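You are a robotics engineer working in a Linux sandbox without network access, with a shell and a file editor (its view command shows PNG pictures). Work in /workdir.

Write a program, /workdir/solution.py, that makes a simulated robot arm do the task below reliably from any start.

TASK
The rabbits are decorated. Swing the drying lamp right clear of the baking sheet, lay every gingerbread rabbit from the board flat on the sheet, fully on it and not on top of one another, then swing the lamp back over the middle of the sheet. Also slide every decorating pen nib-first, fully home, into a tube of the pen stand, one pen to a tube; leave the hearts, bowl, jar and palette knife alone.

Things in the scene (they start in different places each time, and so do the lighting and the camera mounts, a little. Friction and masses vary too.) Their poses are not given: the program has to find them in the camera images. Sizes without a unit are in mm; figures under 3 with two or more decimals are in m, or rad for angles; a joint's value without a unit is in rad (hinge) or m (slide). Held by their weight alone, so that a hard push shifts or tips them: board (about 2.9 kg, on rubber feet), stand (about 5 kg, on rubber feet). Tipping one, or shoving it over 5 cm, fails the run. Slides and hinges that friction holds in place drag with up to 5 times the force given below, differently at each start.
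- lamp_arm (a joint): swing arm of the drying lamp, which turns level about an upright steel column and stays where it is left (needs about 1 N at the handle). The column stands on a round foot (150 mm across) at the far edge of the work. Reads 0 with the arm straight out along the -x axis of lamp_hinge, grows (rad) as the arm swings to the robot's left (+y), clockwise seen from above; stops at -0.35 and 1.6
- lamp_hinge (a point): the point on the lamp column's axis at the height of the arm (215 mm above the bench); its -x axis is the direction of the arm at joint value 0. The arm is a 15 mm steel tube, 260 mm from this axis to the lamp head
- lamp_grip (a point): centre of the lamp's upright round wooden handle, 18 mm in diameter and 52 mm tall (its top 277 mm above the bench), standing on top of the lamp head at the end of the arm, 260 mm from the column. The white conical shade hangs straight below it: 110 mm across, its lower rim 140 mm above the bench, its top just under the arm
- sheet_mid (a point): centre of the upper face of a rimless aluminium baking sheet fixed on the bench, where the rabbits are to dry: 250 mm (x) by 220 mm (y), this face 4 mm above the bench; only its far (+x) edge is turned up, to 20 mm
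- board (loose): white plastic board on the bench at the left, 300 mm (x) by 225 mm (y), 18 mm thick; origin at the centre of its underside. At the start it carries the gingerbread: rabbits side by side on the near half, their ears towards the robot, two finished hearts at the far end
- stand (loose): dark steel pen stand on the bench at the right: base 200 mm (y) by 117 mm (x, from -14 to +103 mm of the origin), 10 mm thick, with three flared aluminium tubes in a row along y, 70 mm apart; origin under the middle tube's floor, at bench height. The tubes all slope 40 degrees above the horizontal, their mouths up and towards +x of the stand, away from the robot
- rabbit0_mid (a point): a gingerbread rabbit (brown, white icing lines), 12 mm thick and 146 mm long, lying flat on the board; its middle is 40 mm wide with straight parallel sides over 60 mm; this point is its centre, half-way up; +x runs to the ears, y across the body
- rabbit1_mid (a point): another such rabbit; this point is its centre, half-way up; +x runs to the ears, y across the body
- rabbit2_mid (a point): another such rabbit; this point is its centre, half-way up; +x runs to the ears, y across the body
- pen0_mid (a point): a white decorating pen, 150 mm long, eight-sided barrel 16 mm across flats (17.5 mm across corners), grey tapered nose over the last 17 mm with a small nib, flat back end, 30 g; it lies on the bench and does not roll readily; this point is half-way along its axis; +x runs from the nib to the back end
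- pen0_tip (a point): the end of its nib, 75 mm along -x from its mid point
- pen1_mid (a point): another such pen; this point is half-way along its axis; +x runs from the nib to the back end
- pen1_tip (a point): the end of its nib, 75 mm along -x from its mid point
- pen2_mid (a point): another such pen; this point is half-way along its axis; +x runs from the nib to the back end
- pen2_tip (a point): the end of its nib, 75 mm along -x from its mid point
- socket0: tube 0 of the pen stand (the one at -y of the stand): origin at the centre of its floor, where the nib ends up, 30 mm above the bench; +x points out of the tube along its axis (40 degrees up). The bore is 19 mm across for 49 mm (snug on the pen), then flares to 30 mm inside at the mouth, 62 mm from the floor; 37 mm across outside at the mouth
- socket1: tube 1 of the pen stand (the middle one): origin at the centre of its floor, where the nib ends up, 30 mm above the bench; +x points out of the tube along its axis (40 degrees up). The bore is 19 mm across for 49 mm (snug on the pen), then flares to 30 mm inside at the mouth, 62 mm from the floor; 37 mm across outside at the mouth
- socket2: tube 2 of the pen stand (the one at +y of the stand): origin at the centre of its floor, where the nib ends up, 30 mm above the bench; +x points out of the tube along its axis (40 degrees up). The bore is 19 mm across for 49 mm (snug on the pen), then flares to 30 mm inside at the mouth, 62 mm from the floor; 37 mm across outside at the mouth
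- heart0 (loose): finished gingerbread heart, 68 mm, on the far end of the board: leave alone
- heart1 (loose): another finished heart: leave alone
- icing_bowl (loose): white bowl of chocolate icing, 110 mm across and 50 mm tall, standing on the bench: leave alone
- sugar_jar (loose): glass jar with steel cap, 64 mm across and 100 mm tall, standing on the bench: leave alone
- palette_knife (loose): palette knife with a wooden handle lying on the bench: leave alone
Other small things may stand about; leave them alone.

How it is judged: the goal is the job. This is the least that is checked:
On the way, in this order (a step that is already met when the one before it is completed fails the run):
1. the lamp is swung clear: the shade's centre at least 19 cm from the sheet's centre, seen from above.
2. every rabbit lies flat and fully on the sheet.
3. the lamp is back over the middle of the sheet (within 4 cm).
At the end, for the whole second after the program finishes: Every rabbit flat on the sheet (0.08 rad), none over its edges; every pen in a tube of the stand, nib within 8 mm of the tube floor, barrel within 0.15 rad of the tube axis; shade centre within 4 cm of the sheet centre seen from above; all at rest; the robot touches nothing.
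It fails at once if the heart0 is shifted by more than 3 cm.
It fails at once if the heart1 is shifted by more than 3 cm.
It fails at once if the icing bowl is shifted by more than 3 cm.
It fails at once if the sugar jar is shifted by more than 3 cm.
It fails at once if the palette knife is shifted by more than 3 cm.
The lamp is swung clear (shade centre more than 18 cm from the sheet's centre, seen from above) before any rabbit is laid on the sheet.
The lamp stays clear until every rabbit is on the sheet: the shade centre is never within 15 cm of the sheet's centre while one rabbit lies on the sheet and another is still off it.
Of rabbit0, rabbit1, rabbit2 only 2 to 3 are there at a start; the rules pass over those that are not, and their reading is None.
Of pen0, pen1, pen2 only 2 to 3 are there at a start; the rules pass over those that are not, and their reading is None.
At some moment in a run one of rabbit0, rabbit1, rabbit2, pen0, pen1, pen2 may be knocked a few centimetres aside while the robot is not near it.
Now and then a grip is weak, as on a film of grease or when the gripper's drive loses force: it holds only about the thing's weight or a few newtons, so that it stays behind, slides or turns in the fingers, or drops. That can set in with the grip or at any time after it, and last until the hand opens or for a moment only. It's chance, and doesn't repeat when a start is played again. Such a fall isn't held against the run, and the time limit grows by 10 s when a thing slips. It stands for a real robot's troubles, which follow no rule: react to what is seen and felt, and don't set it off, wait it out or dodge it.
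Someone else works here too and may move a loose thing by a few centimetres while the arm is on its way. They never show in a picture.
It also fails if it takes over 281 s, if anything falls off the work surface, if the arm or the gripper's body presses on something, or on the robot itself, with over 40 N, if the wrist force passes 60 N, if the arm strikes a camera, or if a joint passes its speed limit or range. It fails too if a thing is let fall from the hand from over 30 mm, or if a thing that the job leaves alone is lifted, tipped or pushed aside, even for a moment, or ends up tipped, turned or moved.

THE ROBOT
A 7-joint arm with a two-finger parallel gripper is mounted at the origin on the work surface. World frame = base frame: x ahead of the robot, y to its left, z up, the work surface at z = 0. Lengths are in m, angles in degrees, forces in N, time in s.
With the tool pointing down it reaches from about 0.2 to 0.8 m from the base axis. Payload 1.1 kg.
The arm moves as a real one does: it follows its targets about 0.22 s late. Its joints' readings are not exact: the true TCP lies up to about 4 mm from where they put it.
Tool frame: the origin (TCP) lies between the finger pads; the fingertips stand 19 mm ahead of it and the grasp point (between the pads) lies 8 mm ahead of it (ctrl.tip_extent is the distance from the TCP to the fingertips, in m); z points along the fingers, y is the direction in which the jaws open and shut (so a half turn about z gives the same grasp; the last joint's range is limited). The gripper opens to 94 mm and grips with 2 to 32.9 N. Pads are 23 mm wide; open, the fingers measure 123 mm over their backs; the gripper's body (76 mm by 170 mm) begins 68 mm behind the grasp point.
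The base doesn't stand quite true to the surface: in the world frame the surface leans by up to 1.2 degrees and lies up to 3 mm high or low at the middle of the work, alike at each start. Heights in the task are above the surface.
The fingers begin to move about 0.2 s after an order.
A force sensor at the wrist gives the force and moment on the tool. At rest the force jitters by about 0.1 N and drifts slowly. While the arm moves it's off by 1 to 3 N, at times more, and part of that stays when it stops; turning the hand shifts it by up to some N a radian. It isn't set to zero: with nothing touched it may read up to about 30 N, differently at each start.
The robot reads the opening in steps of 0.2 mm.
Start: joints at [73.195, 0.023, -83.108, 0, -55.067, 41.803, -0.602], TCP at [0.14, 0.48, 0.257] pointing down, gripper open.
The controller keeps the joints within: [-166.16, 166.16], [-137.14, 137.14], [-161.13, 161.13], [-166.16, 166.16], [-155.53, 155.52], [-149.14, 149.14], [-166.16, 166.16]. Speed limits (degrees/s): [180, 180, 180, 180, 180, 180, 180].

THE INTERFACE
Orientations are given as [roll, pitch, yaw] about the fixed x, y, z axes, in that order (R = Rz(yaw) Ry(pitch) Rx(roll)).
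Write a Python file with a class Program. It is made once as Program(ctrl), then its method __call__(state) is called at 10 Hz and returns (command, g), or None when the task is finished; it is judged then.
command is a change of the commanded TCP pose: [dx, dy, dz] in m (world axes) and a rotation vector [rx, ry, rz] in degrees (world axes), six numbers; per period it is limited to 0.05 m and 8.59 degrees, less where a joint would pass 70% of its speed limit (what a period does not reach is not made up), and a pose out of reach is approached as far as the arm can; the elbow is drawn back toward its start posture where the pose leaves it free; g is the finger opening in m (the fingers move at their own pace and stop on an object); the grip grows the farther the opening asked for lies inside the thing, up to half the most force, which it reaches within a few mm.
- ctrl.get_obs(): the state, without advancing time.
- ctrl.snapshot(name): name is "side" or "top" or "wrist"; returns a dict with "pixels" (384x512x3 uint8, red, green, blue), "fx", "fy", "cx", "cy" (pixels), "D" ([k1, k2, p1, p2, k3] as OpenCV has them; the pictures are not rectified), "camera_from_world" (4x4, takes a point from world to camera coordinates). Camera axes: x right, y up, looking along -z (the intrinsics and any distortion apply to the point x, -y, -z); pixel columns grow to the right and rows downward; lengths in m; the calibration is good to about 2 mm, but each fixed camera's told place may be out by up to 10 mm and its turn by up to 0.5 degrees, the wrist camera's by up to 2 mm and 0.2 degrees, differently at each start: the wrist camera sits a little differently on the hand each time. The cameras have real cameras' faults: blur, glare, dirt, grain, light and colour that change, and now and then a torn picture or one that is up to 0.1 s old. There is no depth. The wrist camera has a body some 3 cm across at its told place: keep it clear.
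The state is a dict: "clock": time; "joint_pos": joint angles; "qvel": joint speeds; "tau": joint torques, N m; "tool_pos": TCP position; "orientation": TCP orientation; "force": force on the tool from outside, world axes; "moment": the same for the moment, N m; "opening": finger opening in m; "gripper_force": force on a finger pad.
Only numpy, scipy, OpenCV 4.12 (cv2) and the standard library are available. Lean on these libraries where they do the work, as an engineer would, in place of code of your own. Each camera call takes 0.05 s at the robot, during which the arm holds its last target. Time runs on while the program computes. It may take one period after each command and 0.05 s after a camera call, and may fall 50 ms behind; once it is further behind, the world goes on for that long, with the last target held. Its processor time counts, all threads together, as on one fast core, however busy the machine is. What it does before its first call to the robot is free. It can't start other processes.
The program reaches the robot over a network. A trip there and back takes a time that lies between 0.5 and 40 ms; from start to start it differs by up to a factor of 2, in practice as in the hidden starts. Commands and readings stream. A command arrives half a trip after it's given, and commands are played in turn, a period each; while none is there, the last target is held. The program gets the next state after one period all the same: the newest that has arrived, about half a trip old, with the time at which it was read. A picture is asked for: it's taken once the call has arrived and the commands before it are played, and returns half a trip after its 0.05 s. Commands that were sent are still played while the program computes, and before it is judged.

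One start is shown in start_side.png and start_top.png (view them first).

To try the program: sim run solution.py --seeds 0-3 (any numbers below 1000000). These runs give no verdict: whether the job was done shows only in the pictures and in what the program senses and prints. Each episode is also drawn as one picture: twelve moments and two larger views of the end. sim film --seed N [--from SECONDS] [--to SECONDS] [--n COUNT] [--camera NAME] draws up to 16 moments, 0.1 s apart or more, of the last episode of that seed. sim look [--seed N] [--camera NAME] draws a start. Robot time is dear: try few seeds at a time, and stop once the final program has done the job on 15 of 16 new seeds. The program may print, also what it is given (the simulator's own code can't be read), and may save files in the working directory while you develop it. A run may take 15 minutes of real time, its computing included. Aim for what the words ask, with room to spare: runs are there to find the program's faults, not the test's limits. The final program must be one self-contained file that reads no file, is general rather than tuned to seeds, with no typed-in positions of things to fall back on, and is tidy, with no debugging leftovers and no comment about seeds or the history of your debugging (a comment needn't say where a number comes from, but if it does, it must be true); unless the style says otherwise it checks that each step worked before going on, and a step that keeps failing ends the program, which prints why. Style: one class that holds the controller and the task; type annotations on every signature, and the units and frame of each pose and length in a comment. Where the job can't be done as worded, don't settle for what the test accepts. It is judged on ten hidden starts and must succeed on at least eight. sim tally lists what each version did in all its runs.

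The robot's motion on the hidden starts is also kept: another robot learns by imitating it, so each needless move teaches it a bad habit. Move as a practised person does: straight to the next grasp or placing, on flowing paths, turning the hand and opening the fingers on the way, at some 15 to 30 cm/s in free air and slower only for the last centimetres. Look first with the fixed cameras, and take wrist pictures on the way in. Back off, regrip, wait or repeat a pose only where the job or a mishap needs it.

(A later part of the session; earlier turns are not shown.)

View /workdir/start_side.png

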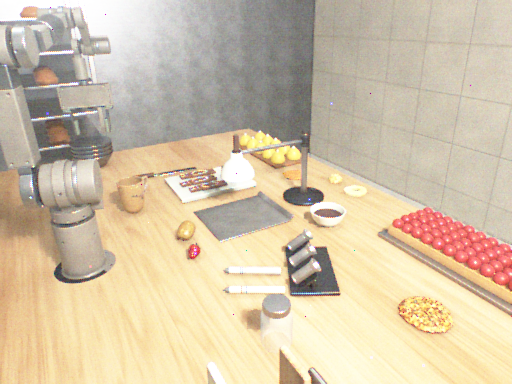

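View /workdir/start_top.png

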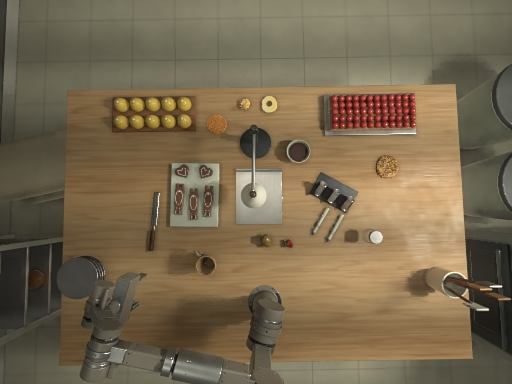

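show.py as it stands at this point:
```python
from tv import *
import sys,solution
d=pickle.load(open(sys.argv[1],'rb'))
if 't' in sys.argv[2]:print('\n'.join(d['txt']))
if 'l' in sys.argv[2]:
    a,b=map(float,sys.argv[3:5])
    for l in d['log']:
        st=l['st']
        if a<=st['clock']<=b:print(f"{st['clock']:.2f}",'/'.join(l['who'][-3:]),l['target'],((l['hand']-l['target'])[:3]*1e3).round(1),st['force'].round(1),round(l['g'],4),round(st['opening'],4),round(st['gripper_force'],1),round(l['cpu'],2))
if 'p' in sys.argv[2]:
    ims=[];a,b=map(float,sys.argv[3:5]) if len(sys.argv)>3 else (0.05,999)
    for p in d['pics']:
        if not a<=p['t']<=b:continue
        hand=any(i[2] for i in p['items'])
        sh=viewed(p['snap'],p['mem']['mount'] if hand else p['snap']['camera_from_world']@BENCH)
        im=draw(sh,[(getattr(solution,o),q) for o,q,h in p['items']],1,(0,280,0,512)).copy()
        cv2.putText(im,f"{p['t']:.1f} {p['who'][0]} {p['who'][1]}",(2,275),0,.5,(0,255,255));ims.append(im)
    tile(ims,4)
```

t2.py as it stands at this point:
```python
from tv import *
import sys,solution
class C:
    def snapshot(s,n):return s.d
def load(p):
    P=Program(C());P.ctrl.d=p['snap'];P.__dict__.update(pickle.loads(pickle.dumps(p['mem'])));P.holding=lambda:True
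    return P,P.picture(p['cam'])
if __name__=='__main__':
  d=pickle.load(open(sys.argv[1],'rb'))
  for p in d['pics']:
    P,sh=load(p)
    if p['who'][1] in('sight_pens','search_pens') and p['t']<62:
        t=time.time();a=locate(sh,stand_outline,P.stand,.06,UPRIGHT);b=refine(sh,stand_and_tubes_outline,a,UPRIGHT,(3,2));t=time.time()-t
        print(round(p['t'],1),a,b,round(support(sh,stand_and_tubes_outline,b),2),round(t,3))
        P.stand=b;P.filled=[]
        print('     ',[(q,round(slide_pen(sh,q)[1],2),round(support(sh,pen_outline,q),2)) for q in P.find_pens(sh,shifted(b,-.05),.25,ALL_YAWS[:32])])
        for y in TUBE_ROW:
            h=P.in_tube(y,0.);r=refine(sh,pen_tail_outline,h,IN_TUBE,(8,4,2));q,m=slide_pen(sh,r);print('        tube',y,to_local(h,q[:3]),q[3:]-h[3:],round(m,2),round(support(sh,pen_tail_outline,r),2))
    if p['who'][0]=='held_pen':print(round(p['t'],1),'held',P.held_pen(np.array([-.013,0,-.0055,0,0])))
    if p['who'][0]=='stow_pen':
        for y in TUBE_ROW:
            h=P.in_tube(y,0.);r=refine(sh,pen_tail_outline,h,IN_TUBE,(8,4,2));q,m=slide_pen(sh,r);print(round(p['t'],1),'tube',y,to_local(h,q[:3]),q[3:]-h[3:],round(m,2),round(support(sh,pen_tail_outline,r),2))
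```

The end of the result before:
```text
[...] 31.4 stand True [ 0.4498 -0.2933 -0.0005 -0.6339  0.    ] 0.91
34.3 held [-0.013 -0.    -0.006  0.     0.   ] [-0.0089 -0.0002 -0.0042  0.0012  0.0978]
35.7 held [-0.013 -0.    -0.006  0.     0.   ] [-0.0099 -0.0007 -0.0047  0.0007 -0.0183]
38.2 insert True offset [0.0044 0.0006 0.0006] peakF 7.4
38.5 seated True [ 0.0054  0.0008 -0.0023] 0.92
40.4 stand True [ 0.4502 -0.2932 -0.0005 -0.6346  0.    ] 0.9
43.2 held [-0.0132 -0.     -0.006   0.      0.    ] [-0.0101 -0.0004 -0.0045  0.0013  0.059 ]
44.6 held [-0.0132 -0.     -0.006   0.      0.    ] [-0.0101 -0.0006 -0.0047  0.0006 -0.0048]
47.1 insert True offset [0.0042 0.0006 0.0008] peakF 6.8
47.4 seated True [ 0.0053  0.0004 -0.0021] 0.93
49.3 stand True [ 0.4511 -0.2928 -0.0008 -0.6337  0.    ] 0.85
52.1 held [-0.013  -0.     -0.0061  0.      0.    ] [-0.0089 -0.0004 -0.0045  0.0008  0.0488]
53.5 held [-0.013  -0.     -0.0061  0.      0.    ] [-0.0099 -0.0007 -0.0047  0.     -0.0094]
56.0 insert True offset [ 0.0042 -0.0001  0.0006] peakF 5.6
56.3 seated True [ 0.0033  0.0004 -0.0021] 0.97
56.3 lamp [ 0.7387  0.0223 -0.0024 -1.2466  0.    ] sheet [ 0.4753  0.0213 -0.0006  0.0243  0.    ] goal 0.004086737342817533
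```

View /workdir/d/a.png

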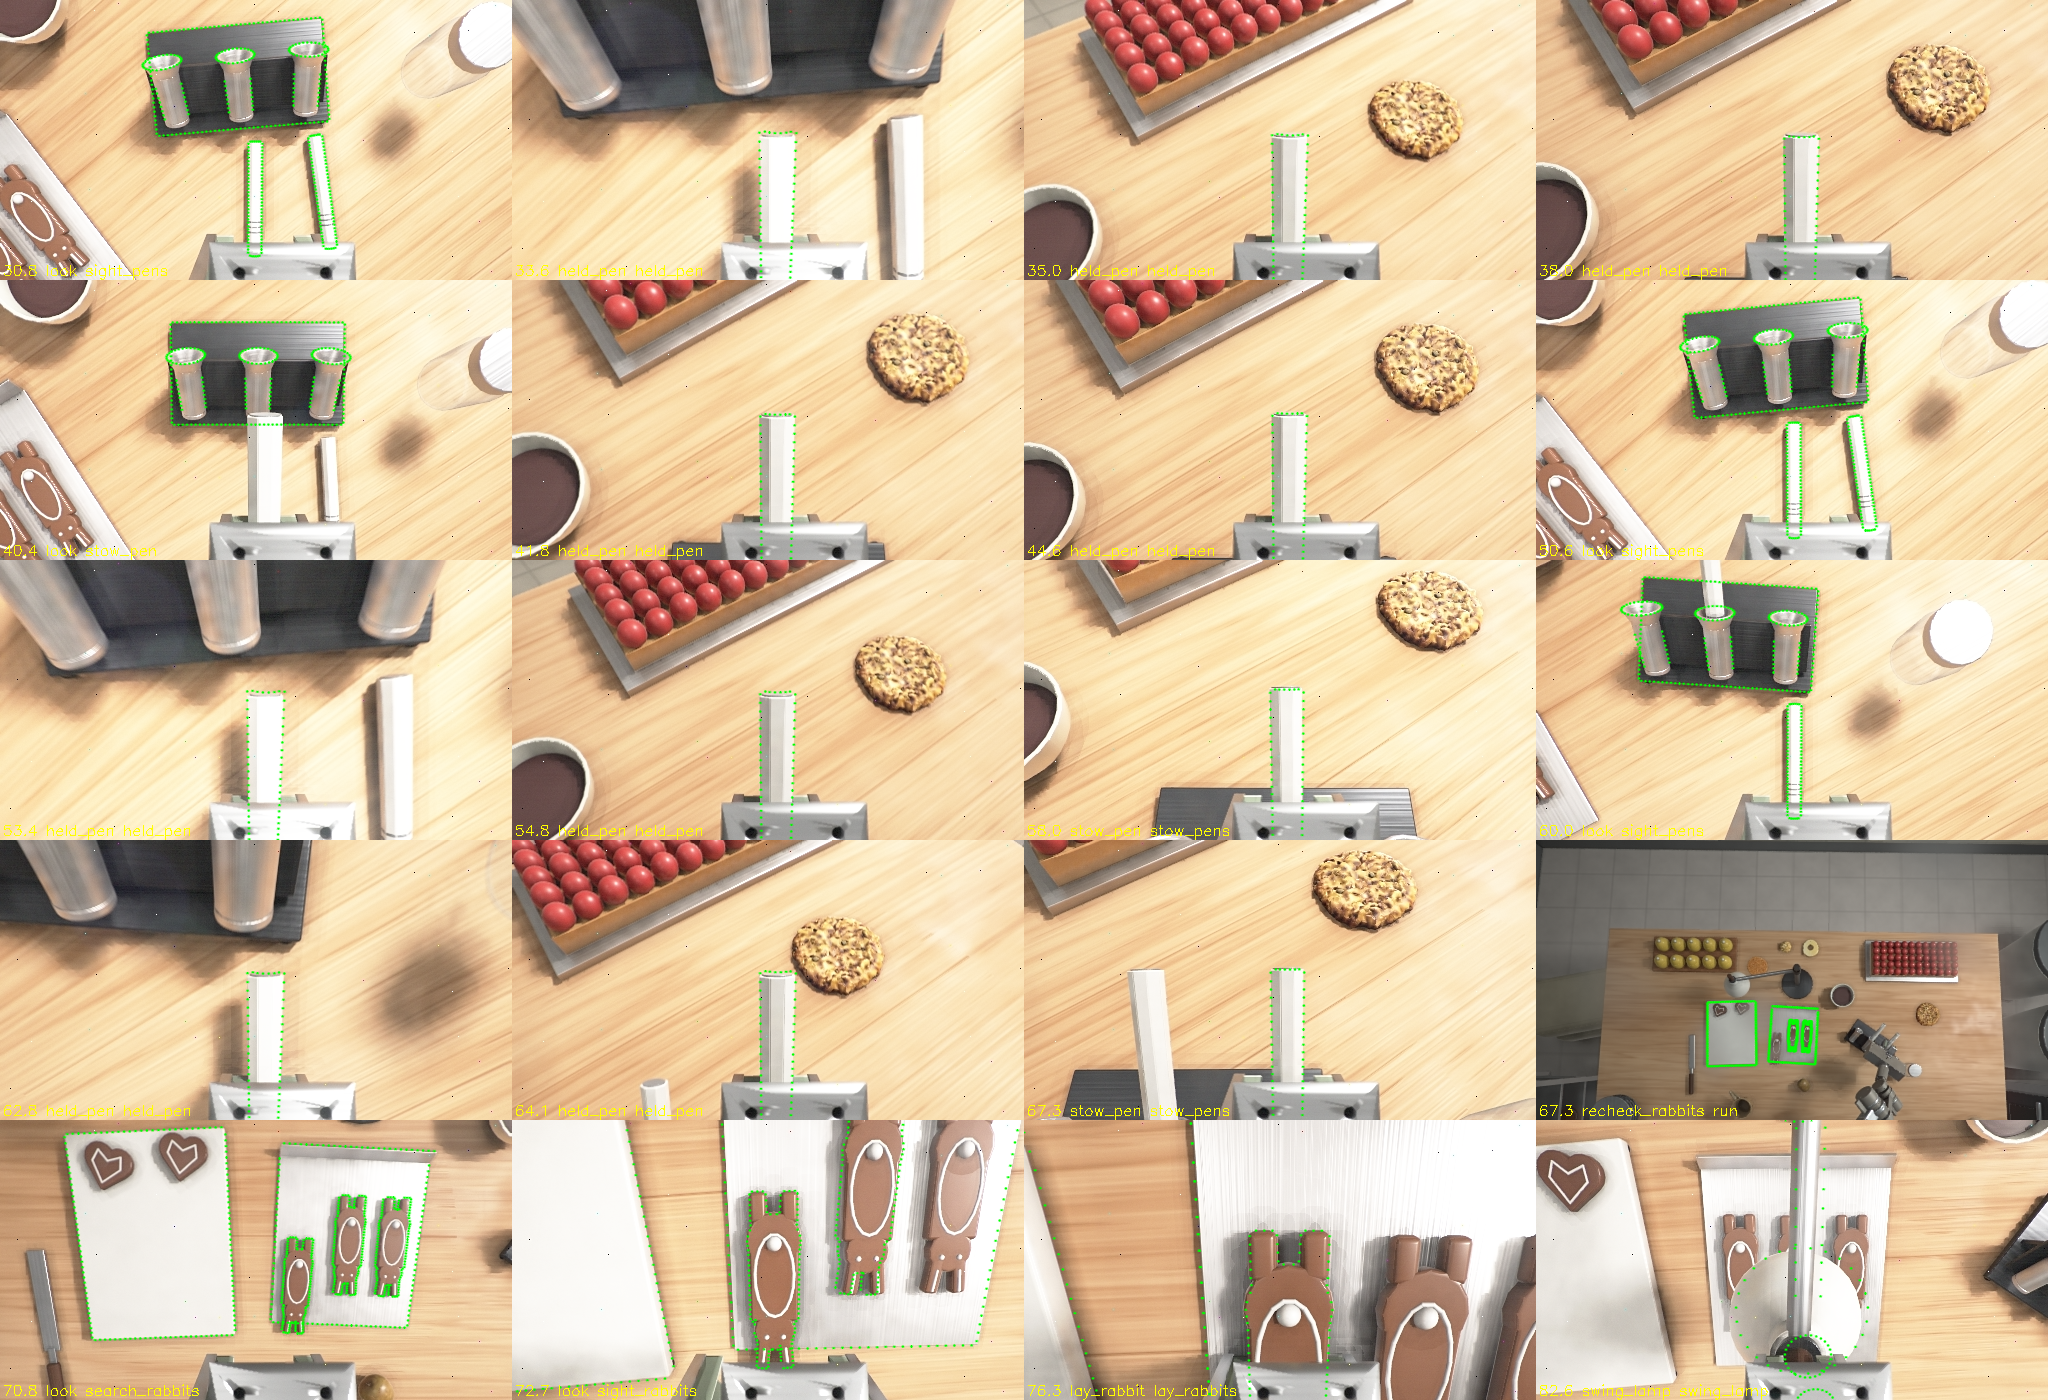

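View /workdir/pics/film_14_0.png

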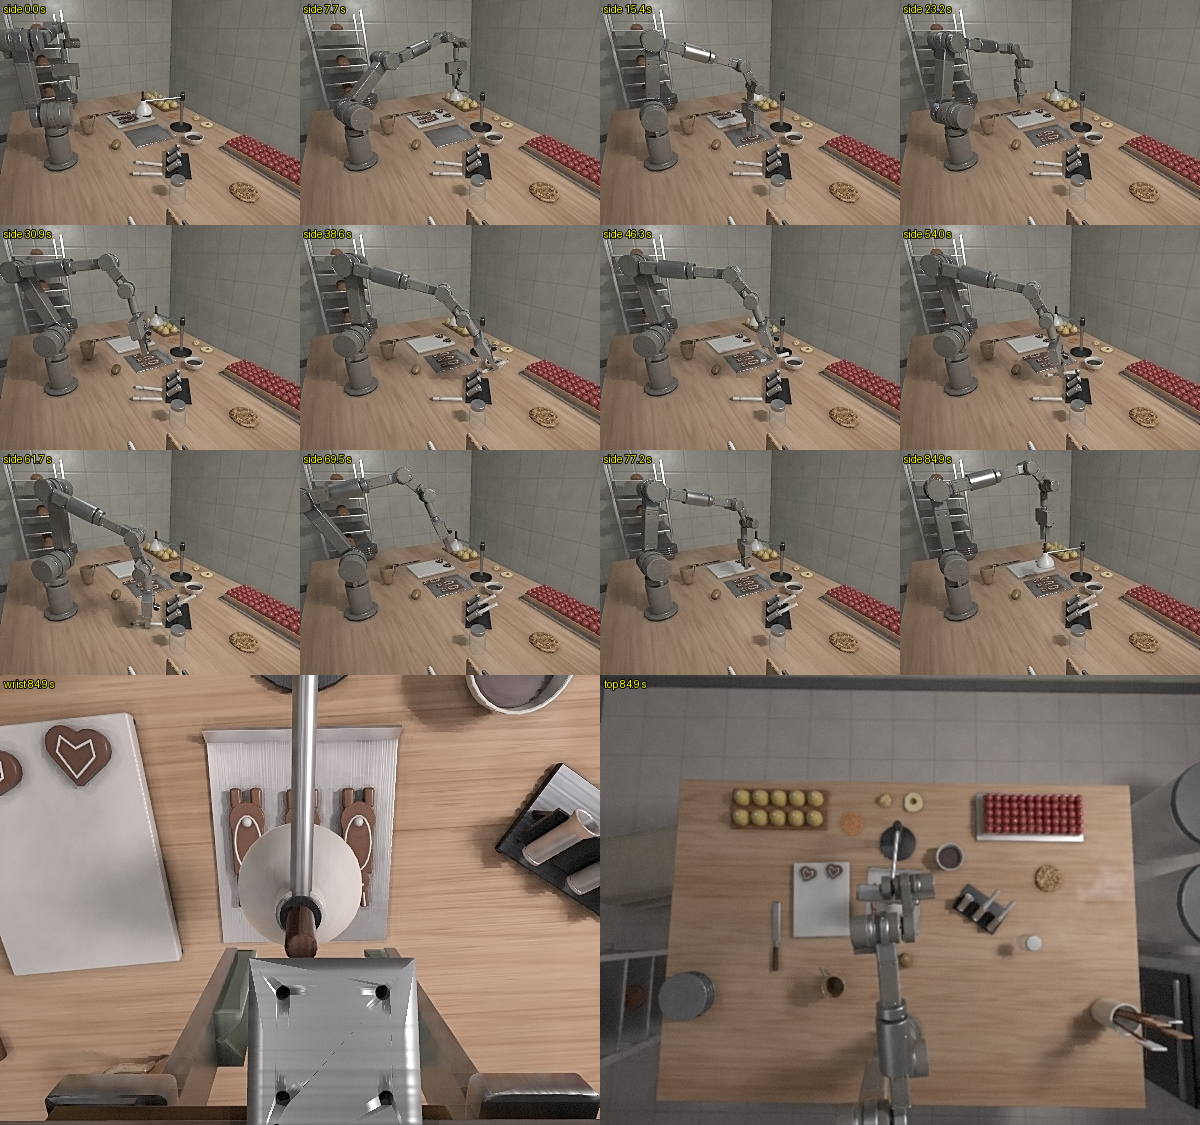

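```bash
cd /workdir; python3 show.py d/r42756_21786.pkl lp 30.5 80 | awk '($1>32.5&&$1<37.2)||($1>48.5&&$1<51)' | cut -c1-170; cat > t4.py <<'E'
from t2 import *
import glob
for f in sorted(glob.glob('d/r*.pkl')):
  d=pickle.load(open(f,'rb'));print(f)
  for p in d['pics']:
    if p['who'][0]=='held_pen':
        P,sh=load(p);sh=viewed(sh,P.mount);h=np.array([-.013,0,-.006,0,0]);o=[]
        for col in (GREY,(-.85,0,1),(-1,.3,.7)):
          ol=lambda eye:rod([0.0,0,0],[PEN_HALF-.005,0,0],PEN_RADIUS,eye,col,.002)
          for sz in(.0005,.03):
            r=refine(sh,ol,h,(0,.003,sz,.01,.3),(6,3,2));o.append(r[4])
        print(round(p['t'],1),p['who'][1][:6],p['who'][2][:6],np.round(o,2),r[2].round(4))
E
python3 t4.py
```

View /workdir/d/a.png

```text
32.53 pick/lower/lower [ 0.374  -0.2592  0.0108 -0.5841  0.    ] [ 0.7 -0.4  8.6] [-2.5 -2.  -6.6] 0.032 0.032 0.0 0.0
32.63 pick/lower/lower [ 0.374  -0.2592  0.0108 -0.5841  0.    ] [0.6 0.  5.2] [-2.6 -2.4 -6.7] 0.032 0.032 0.0 0.0
32.73 pick/grip/wait [ 0.374  -0.2592  0.0108 -0.5841  0.    ] [0.4 0.3 2.8] [-2.7 -2.2 -6.7] 0.004 0.032 0.0 0.0
32.83 pick/grip/wait [ 0.374  -0.2592  0.0108 -0.5841  0.    ] [0.3 0.4 1.9] [-3.4 -1.   0.3] 0.004 0.032 3.4 0.0
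32.93 pick/grip/wait [ 0.374  -0.2592  0.0108 -0.5841  0.    ] [0.4 0.4 1.9] [-3.5 -1.1 -0.1] 0.004 0.032 3.3 0.0
33.03 pick/grip/wait [ 0.374  -0.2592  0.0108 -0.5841  0.    ] [ 0.6 -0.2  2. ] [-2.9 -1.6 -2.5] 0.004 0.0223 2.0 0.0
33.13 pick/grip/wait [ 0.374  -0.2592  0.0108 -0.5841  0.    ] [ 0.8 -0.3  2. ] [-2.7 -1.3 -2.8] 0.004 0.0159 16.9 0.0
33.23 stow_pen/carry_pen/move [ 0.374  -0.2592  0.0141 -0.5841  0.    ] [ 0.8 -0.3 -1.3] [-3.7 -0.7  4.3] 0.004 0.0159 17.8 0.0
33.33 stow_pen/carry_pen/move [ 0.3741 -0.2592  0.0239 -0.5841  0.0002] [  0.8  -0.3 -11.2] [-3.6 -0.6  4.4] 0.004 0.0159 17.8 0.0
33.43 stow_pen/carry_pen/move [ 0.3756 -0.2601  0.0397 -0.5841  0.0069] [ -0.7   0.5 -26.9] [-3.5 -0.6  4.4] 0.004 0.0159 17.8 0.0
33.53 lower/lower/move [ 0.3755 -0.26    0.0381 -0.5841  0.0065] [ -0.9   0.6 -25.2] [-2.4 -2.6 -6.7] 0.004 0.0159 16.5 0.0
33.63 lower/lower/move [ 0.3753 -0.2599  0.0352 -0.5841  0.0059] [ -4.7   3.3 -18.1] [-3.4 -1.3 -7.8] 0.004 0.0159 16.4 0.0
33.73 lower/lower/move [ 0.3752 -0.2598  0.0324 -0.5841  0.0052] [-3.4  2.4 -5.6] [-2.4 -2.5 -7.3] 0.004 0.0159 16.4 0.0
33.83 lower/lower/move [ 0.375  -0.2597  0.0295 -0.5841  0.0045] [-0.7  0.5  3.5] [-3.  -2.2 -6.4] 0.004 0.0159 16.4 0.0
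33.93 lower/lower/move [ 0.3749 -0.2597  0.0267 -0.5841  0.0038] [-0.1  0.1  7.3] [-2.7 -2.1 -7.1] 0.004 0.0159 16.4 0.0
34.03 lower/lower/move [ 0.3747 -0.2596  0.0238 -0.5841  0.0031] [ 0.   0.  10.1] [-2.4 -2.1 -7. ] 0.004 0.0159 16.4 0.0
34.13 lower/lower/move [ 0.3746 -0.2595  0.021  -0.5841  0.0024] [ 0.4 -0.2 12.9] [-2.5 -2.  -6.4] 0.004 0.0159 16.4 0.0
34.23 lower/lower/move [ 0.3744 -0.2594  0.0182 -0.5841  0.0018] [ 1.6 -1.  14.1] [-2.  -2.2 -6.9] 0.004 0.0159 16.4 0.0
34.33 lower/lower/move [ 0.3743 -0.2593  0.0153 -0.5841  0.0011] [ 2.8 -1.8 14.2] [-2.5 -2.  -6.4] 0.004 0.0159 16.5 0.0
34.43 lower/lower/move [ 0.3741 -0.2592  0.0125 -0.5841  0.0004] [ 2.9 -1.9 13.4] [-2.4 -1.9 -6.5] 0.004 0.0159 16.4 0.0
34.53 lower/lower/move [ 0.374  -0.2592  0.0108 -0.5841  0.    ] [ 1.6 -1.  10.7] [-2.6 -1.6 -6.8] 0.004 0.0159 16.4 0.0
34.63 put_back/lower/lower [ 0.374  -0.2592  0.0108 -0.5841  0.    ] [ 0.9 -0.4  7. ] [-2.6 -1.7 -7. ] 0.004 0.0159 16.5 0.0
34.73 put_back/lower/lower [ 0.374  -0.2592  0.0108 -0.5841  0.    ] [ 0.4 -0.1  4. ] [-2.7 -2.  -7.2] 0.004 0.0159 16.4 0.0
34.83 put_back/release/wait [ 0.374  -0.2592  0.0108 -0.5841  0.    ] [0.1 0.1 2.2] [-2.5 -2.1 -6.9] 0.032 0.0159 16.4 0.0
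34.93 put_back/release/wait [ 0.374  -0.2592  0.0108 -0.5841  0.    ] [0.1 0.1 1.9] [-3.8 -1.2  0.4] 0.032 0.0159 18.0 0.0
35.03 sight_pens/look/move [ 0.374  -0.2592  0.0139 -0.5841  0.    ] [ 0.1  0.1 -1.2] [-3.7 -1.2  0.4] 0.032 0.0159 18.0 0.0
35.13 sight_pens/look/move [ 0.374  -0.2592  0.0232 -0.5841  0.    ] [  0.6  -0.2 -10.4] [-2.9 -2.  -3. ] 0.032 0.0253 1.9 0.0
35.23 sight_pens/look/move [ 0.374  -0.2592  0.0385 -0.5841  0.001 ] [  0.8  -0.3 -25.7] [-2.7 -2.2 -3.3] 0.032 0.0312 1.7 0.0
35.33 sight_pens/look/move [ 0.3736 -0.2589  0.0553 -0.5841  0.0098] [  0.8  -0.3 -42.4] [-2.  -2.5 -7.3] 0.032 0.032 0.0 0.0
35.43 sight_pens/look/move [ 0.3727 -0.2583  0.0718 -0.5841  0.028 ] [ -2.7   2.2 -54.3] [-3.1 -0.8 -7.7] 0.032 0.032 0.0 0.0
35.53 sight_pens/look/move [ 0.3714 -0.2574  0.0916 -0.5841  0.0544] [ -1.1   1.1 -60.5] [-3.1 -1.2 -6.9] 0.032 0.032 0.0 0.0
35.63 sight_pens/look/move [ 0.3697 -0.2563  0.1167 -0.5841  0.0878] [  2.7  -1.6 -67.6] [-2.5 -1.3 -6.8] 0.032 0.032 0.0 0.0
35.73 sight_pens/look/move [ 0.368  -0.2552  0.1428 -0.5841  0.1226] [  4.6  -2.5 -75.8] [-2.  -2.1 -7.8] 0.032 0.032 0.0 0.0
35.83 sight_pens/look/move [ 0.3663 -0.2541  0.1684 -0.5841  0.1567] [  6.7  -3.4 -80.3] [-2.1 -2.6 -6. ] 0.032 0.032 0.0 0.0
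35.93 sight_pens/look/move [ 0.365  -0.2532  0.1891 -0.5841  0.1843] [  7.9  -3.8 -76.7] [-2.6 -2.  -7. ] 0.032 0.032 0.0 0.0
36.03 sight_pens/look/move [ 0.364  -0.2525  0.2039 -0.5841  0.2041] [  7.5  -2.9 -67. ] [-2.3 -1.9 -6.1] 0.032 0.032 0.0 0.0
36.13 sight_pens/look/move [ 0.3635 -0.2522  0.2116 -0.5841  0.2143] [  5.6  -0.9 -52.3] [-3.1 -0.8 -7.8] 0.032 0.032 0.0 0.0
36.23 sight_pens/look/move [ 0.3632 -0.252   0.2158 -0.5841  0.22  ] [  4.3   0.5 -36.5] [-2.3 -1.3 -6.5] 0.032 0.032 0.0 0.0
36.33 sight_pens/look/settle [ 0.3632 -0.252   0.2158 -0.5841  0.22  ] [  3.5   1.5 -20.5] [-2.8 -1.8 -6. ] 0.032 0.032 0.0 0.0
36.43 sight_pens/look/settle [ 0.3632 -0.252   0.2158 -0.5841  0.22  ] [  2.8   2.4 -10. ] [-2.7 -2.5 -7.2] 0.032 0.032 0.0 0.0
36.53 sight_pens/look/settle [ 0.3632 -0.252   0.2158 -0.5841  0.22  ] [ 2.1  2.3 -4.1] [-2.2 -1.9 -6.1] 0.032 0.032 0.0 0.0
36.63 sight_pens/look/settle [ 0.3632 -0.252   0.2158 -0.5841  0.22  ] [ 1.2  1.7 -1.7] [-2.5 -2.1 -6.9] 0.032 0.032 0.0 0.0
36.73 lower/lower/move [ 0.3637 -0.2523  0.212  -0.5841  0.2141] [0.1 1.4 3. ] [-2.5 -1.9 -6.7] 0.032 0.032 0.0 0.18
36.96 lower/lower/move [ 0.3647 -0.253   0.2035 -0.584   0.2008] [-1.3  1.5 12.6] [-2.5 -1.9 -6.8] 0.032 0.032 0.0 0.0
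37.06 lower/lower/move [ 0.3665 -0.2542  0.1883 -0.5839  0.1772] [-3.1  2.6 27.8] [-2.4 -1.9 -6.9] 0.032 0.032 0.0 0.0
37.16 lower/lower/move [ 0.369  -0.256   0.1669 -0.5838  0.1439] [-5.7  4.4 47.9] [-2.1 -2.3 -6.7] 0.032 0.032 0.0 0.0
48.58 lower/lower/move [ 0.3358 -0.3208  0.01   -0.7414  0.    ] [-0.1 -0.9 11.7] [-2.2 -1.9 -6.9] 0.032 0.032 0.0 0.0
48.68 pick/lower/lower [ 0.3358 -0.3208  0.01   -0.7414  0.    ] [ 0.3 -0.4  8. ] [-2.8 -1.1 -7.2] 0.032 0.032 0.0 0.0
48.78 pick/lower/lower [ 0.3358 -0.3208  0.01   -0.7414  0.    ] [ 0.4 -0.   4.9] [-2.9 -1.6 -7.2] 0.032 0.032 0.0 0.0
48.88 pick/lower/lower [ 0.3358 -0.3208  0.0134 -0.7414  0.    ] [ 0.3  0.2 -0.5] [-4.  -0.1  0.8] 0.032 0.032 3.3 0.0
48.98 pick/grip/wait [ 0.3358 -0.3208  0.0134 -0.7414  0.    ] [ 0.3  0.2 -0.5] [-4.2  0.2  6.3] 0.004 0.032 6.5 0.0
49.08 pick/grip/wait [ 0.3358 -0.3208  0.0134 -0.7414  0.    ] [ 0.3  0.2 -0.5] [-4.2  0.1  6.3] 0.004 0.032 6.5 0.0
49.18 pick/grip/wait [ 0.3358 -0.3208  0.0134 -0.7414  0.    ] [ 0.3  0.2 -0.5] [-4.2  0.1  6.4] 0.004 0.032 6.5 0.0
49.28 pick/grip/wait [ 0.3358 -0.3208  0.0134 -0.7414  0.    ] [ 0.1 -0.2 -0.5] [-2.3 -1.1  3.7] 0.004 0.0225 5.2 0.0
49.38 pick/grip/wait [ 0.3358 -0.3208  0.0134 -0.7414  0.    ] [ 0.1 -0.2 -0.5] [-2.3 -1.3  3.6] 0.004 0.0159 21.1 0.0
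49.48 stow_pen/carry_pen/move [ 0.3358 -0.3208  0.0167 -0.7414  0.    ] [ 0.1 -0.2 -3.8] [-2.4 -1.1  3.6] 0.004 0.0159 21.1 0.0
49.58 stow_pen/carry_pen/move [ 0.3358 -0.3209  0.0265 -0.7413  0.0002] [  0.   -0.2 -13.6] [-2.3 -1.2  3.7] 0.004 0.0159 21.1 0.0
49.68 stow_pen/carry_pen/move [ 0.3373 -0.3217  0.0422 -0.7398  0.0069] [ -1.4   0.6 -29.3] [-2.3 -1.2  3.7] 0.004 0.0159 21.1 0.0
49.78 lower/lower/move [ 0.3372 -0.3216  0.0406 -0.7399  0.0065] [ -2.5   1.6 -27.1] [-2.5 -2.  -7.3] 0.004 0.0159 16.4 0.0
49.88 lower/lower/move [ 0.3371 -0.3215  0.0377 -0.74    0.0058] [ -5.    4.2 -17.8] [-3.  -1.7 -7.5] 0.004 0.0159 16.4 0.0
49.98 lower/lower/move [ 0.3369 -0.3214  0.0349 -0.7402  0.0052] [-2.1  1.5 -3.6] [-2.1 -2.4 -6.2] 0.004 0.0159 16.4 0.0
50.08 lower/lower/move [ 0.3368 -0.3214  0.0321 -0.7403  0.0045] [-0.2 -0.3  4.9] [-2.6 -2.2 -7. ] 0.004 0.0159 16.4 0.0
50.18 lower/lower/move [ 0.3366 -0.3213  0.0292 -0.7405  0.0038] [-0.  -0.4  8.1] [-2.5 -2.  -7.1] 0.004 0.0159 16.4 0.0
50.28 lower/lower/move [ 0.3364 -0.3212  0.0264 -0.7406  0.0031] [ 0.1 -0.5 11. ] [-2.6 -1.8 -7.2] 0.004 0.0159 16.4 0.0
50.38 lower/lower/move [ 0.3363 -0.3211  0.0236 -0.7408  0.0024] [ 0.6 -0.9 13.6] [-2.5 -2.  -6.6] 0.004 0.0159 16.4 0.0
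50.48 lower/lower/move [ 0.3361 -0.3211  0.0207 -0.741   0.0018] [ 1.3 -1.5 14.3] [-2.7 -1.6 -7.1] 0.004 0.0159 16.4 0.0
50.58 lower/lower/move [ 0.336  -0.321   0.0179 -0.7411  0.0011] [ 2.3 -2.4 14.2] [-2.1 -1.9 -6.4] 0.004 0.0159 16.4 0.0
50.68 lower/lower/move [ 0.3358 -0.3209  0.015  -0.7413  0.0004] [ 2.  -1.9 13. ] [-2.4 -2.1 -7. ] 0.004 0.0159 16.4 0.0
50.78 lower/lower/move [ 0.3358 -0.3208  0.0134 -0.7414  0.    ] [ 1.3 -0.7 10.4] [-2.4 -1.5 -7.1] 0.004 0.0159 16.4 0.0
50.88 put_back/lower/lower [ 0.3358 -0.3208  0.0134 -0.7414  0.    ] [ 0.8 -0.2  6.8] [-2.6 -2.  -7.3] 0.004 0.0159 16.4 0.0
50.98 put_back/lower/lower [ 0.3358 -0.3208  0.0134 -0.7414  0.    ] [0.8 0.5 3.9] [-2.3 -1.7 -7.2] 0.004 0.0159 16.4 0.0
d/r2084_21801.pkl
34.3 held_p mishap [ 0.04 -0.04  0.02 -0.07  0.04 -0.04] -0.0014
35.6 held_p stow_p [ 0.01  0.05 -0.01  0.06  0.01  0.05] -0.008
43.2 held_p mishap [0.05 0.19 0.03 0.19 0.05 0.17] -0.0124
44.5 held_p stow_p [0.06 0.05 0.03 0.11 0.06 0.05] -0.0056
52.4 held_p mishap [ 0.01  0.17 -0.02  0.19  0.01  0.14] -0.0133
53.7 held_p stow_p [ 0.02  0.08 -0.    0.1   0.02  0.09] -0.0094
d/r3297_21363.pkl
34.3 held_p mishap [-0.14 -0.02 -0.16 -0.01 -0.14 -0.02] -0.0126
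39.3 held_p mishap [0.08 0.03 0.04 0.03 0.08 0.03] -0.0029
40.7 held_p stow_p [ 0.04 -0.02  0.   -0.02  0.04 -0.02] -0.0029
48.8 held_p mishap [ 0.08 -0.03  0.07 -0.04  0.08 -0.03] 0.0002
50.2 held_p stow_p [ 0.03 -0.01 -0.01 -0.01  0.02 -0.01] -0.004
d/r3297_21807.pkl
34.3 held_p mishap [0.14 0.01 0.12 0.02 0.14 0.01] 0.0008
35.7 held_p stow_p [ 0.02  0.01 -0.01  0.    0.02  0.  ] -0.0054
43.2 held_p mishap [0.1  0.   0.06 0.03 0.09 0.  ] -0.001
44.6 held_p stow_p [ 0.03 -0.02 -0.   -0.02  0.03 -0.02] -0.003
52.1 held_p mishap [ 0.08 -0.03  0.06 -0.04  0.08 -0.03] 0.0001
53.5 held_p stow_p [ 0.02 -0.01 -0.01 -0.01  0.02 -0.01] -0.004
d/r42756_21786.pkl
39.6 held_p mishap [-0.05  0.02 -0.06  0.02 -0.06  0.02] -0.0101
40.9 held_p stow_p [-0.11  0.01 -0.16 -0.02 -0.11  0.01] -0.0125
55.7 held_p mishap [ 0.08  0.    0.07 -0.    0.08  0.  ] -0.0016
57.0 held_p stow_p [0.04 0.02 0.01 0.02 0.04 0.02] -0.0049
d/r8704_21809.pkl
33.6 held_p mishap [0.09 0.   0.09 0.   0.09 0.01] -0.0011
35.0 held_p stow_p [ 0.03 -0.02  0.01 -0.01  0.03 -0.02] -0.0031
38.0 held_p insert [0.03 0.01 0.   0.   0.03 0.  ] -0.0047
41.8 held_p stow_p [ 0.03 -0.    0.   -0.01  0.03 -0.01] -0.0039
44.6 held_p insert [ 0.02 -0.01 -0.01 -0.01  0.02 -0.01] -0.0042
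53.4 held_p mishap [0.1  0.01 0.09 0.   0.1  0.  ] -0.0008
54.8 held_p stow_p [ 0.03 -0.01  0.   -0.02  0.03 -0.01] -0.0038
62.8 held_p mishap [0.1  0.   0.09 0.01 0.1  0.  ] -0.0006
64.1 held_p stow_p [0.06 0.01 0.03 0.   0.05 0.01] -0.0037
```

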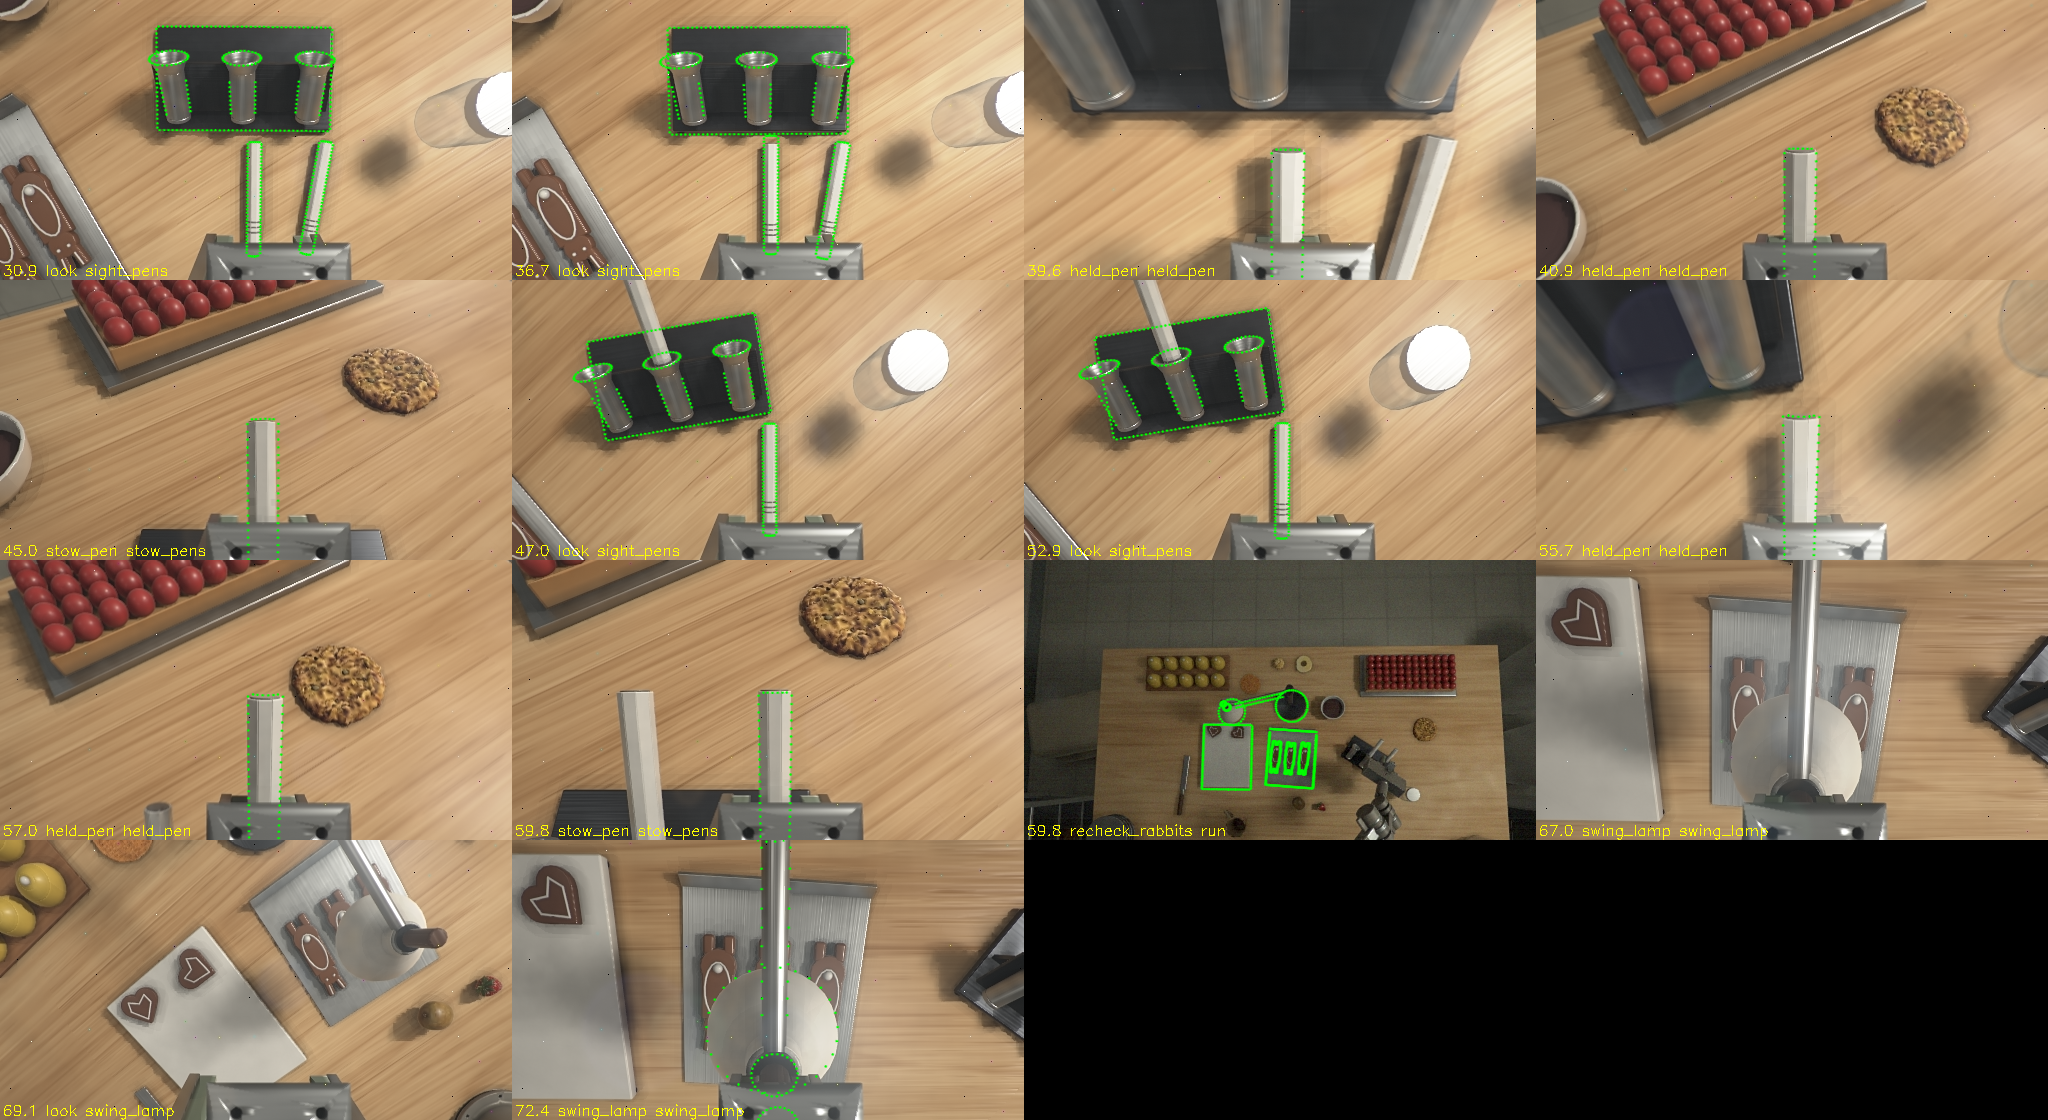

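```bash
cd /workdir; cat > t5.py <<'E'
from t2 import *
d=pickle.load(open('d/r42756_21786.pkl','rb'));ims=[]
for p in d['pics']:
    if p['who'][1]=='sight_pens' and p['t']<40:
        P,sh=load(p);print(p['t'],p['hand'],sh['eye'],P.stand)
        a=locate(sh,stand_outline,P.stand,.06,UPRIGHT);b=refine(sh,stand_and_tubes_outline,a,UPRIGHT,(3,2));print(a,b)
        ims.append(draw(sh,[(stand_and_tubes_outline,b)],4,(10,240,140,360)))
tile(ims,2)
E
python3 t5.py
```

View /workdir/d/a.png

```text
30.8917 [ 0.3596 -0.2551  0.218  -0.5744  0.2195] [ 0.401  -0.2766  0.3724] [ 0.4539 -0.2991 -0.0008 -0.5752  0.    ]
[ 0.4566 -0.298  -0.0035 -0.5808  0.    ] [ 0.4561 -0.2979 -0.0022 -0.5816  0.    ]
36.7333 [ 0.3638 -0.2509  0.2151 -0.5824  0.2194] [ 0.4049 -0.273   0.3697] [ 0.4561 -0.2979 -0.0022 -0.5816  0.    ]
[ 0.4531 -0.2935  0.008  -0.5806  0.    ] [ 0.4534 -0.2949  0.0064 -0.5779  0.    ]
```

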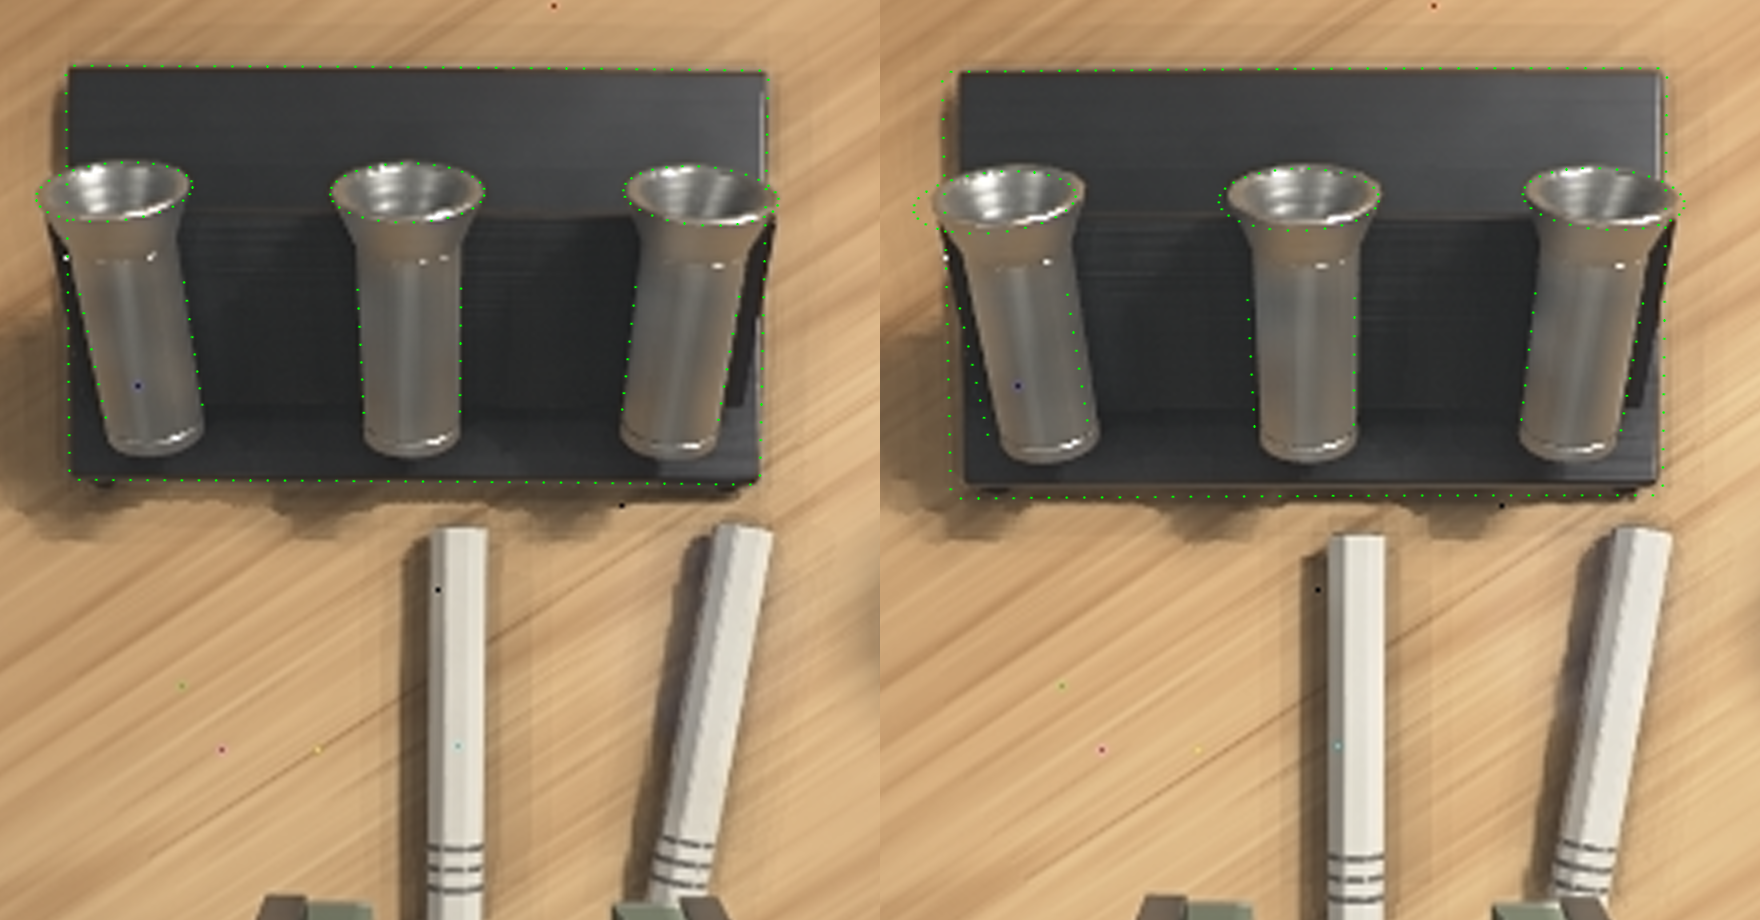

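```bash
cd /workdir; sim film --seed 2 --from 61.0 --to 62.1 --n 6 --camera side; sim film --seed 0 --from 49.3 --to 50.3 --n 6 --camera top
```

```text
picture: /workdir/pics/part_0_2.png
picture: /workdir/pics/part_1_0.png
```

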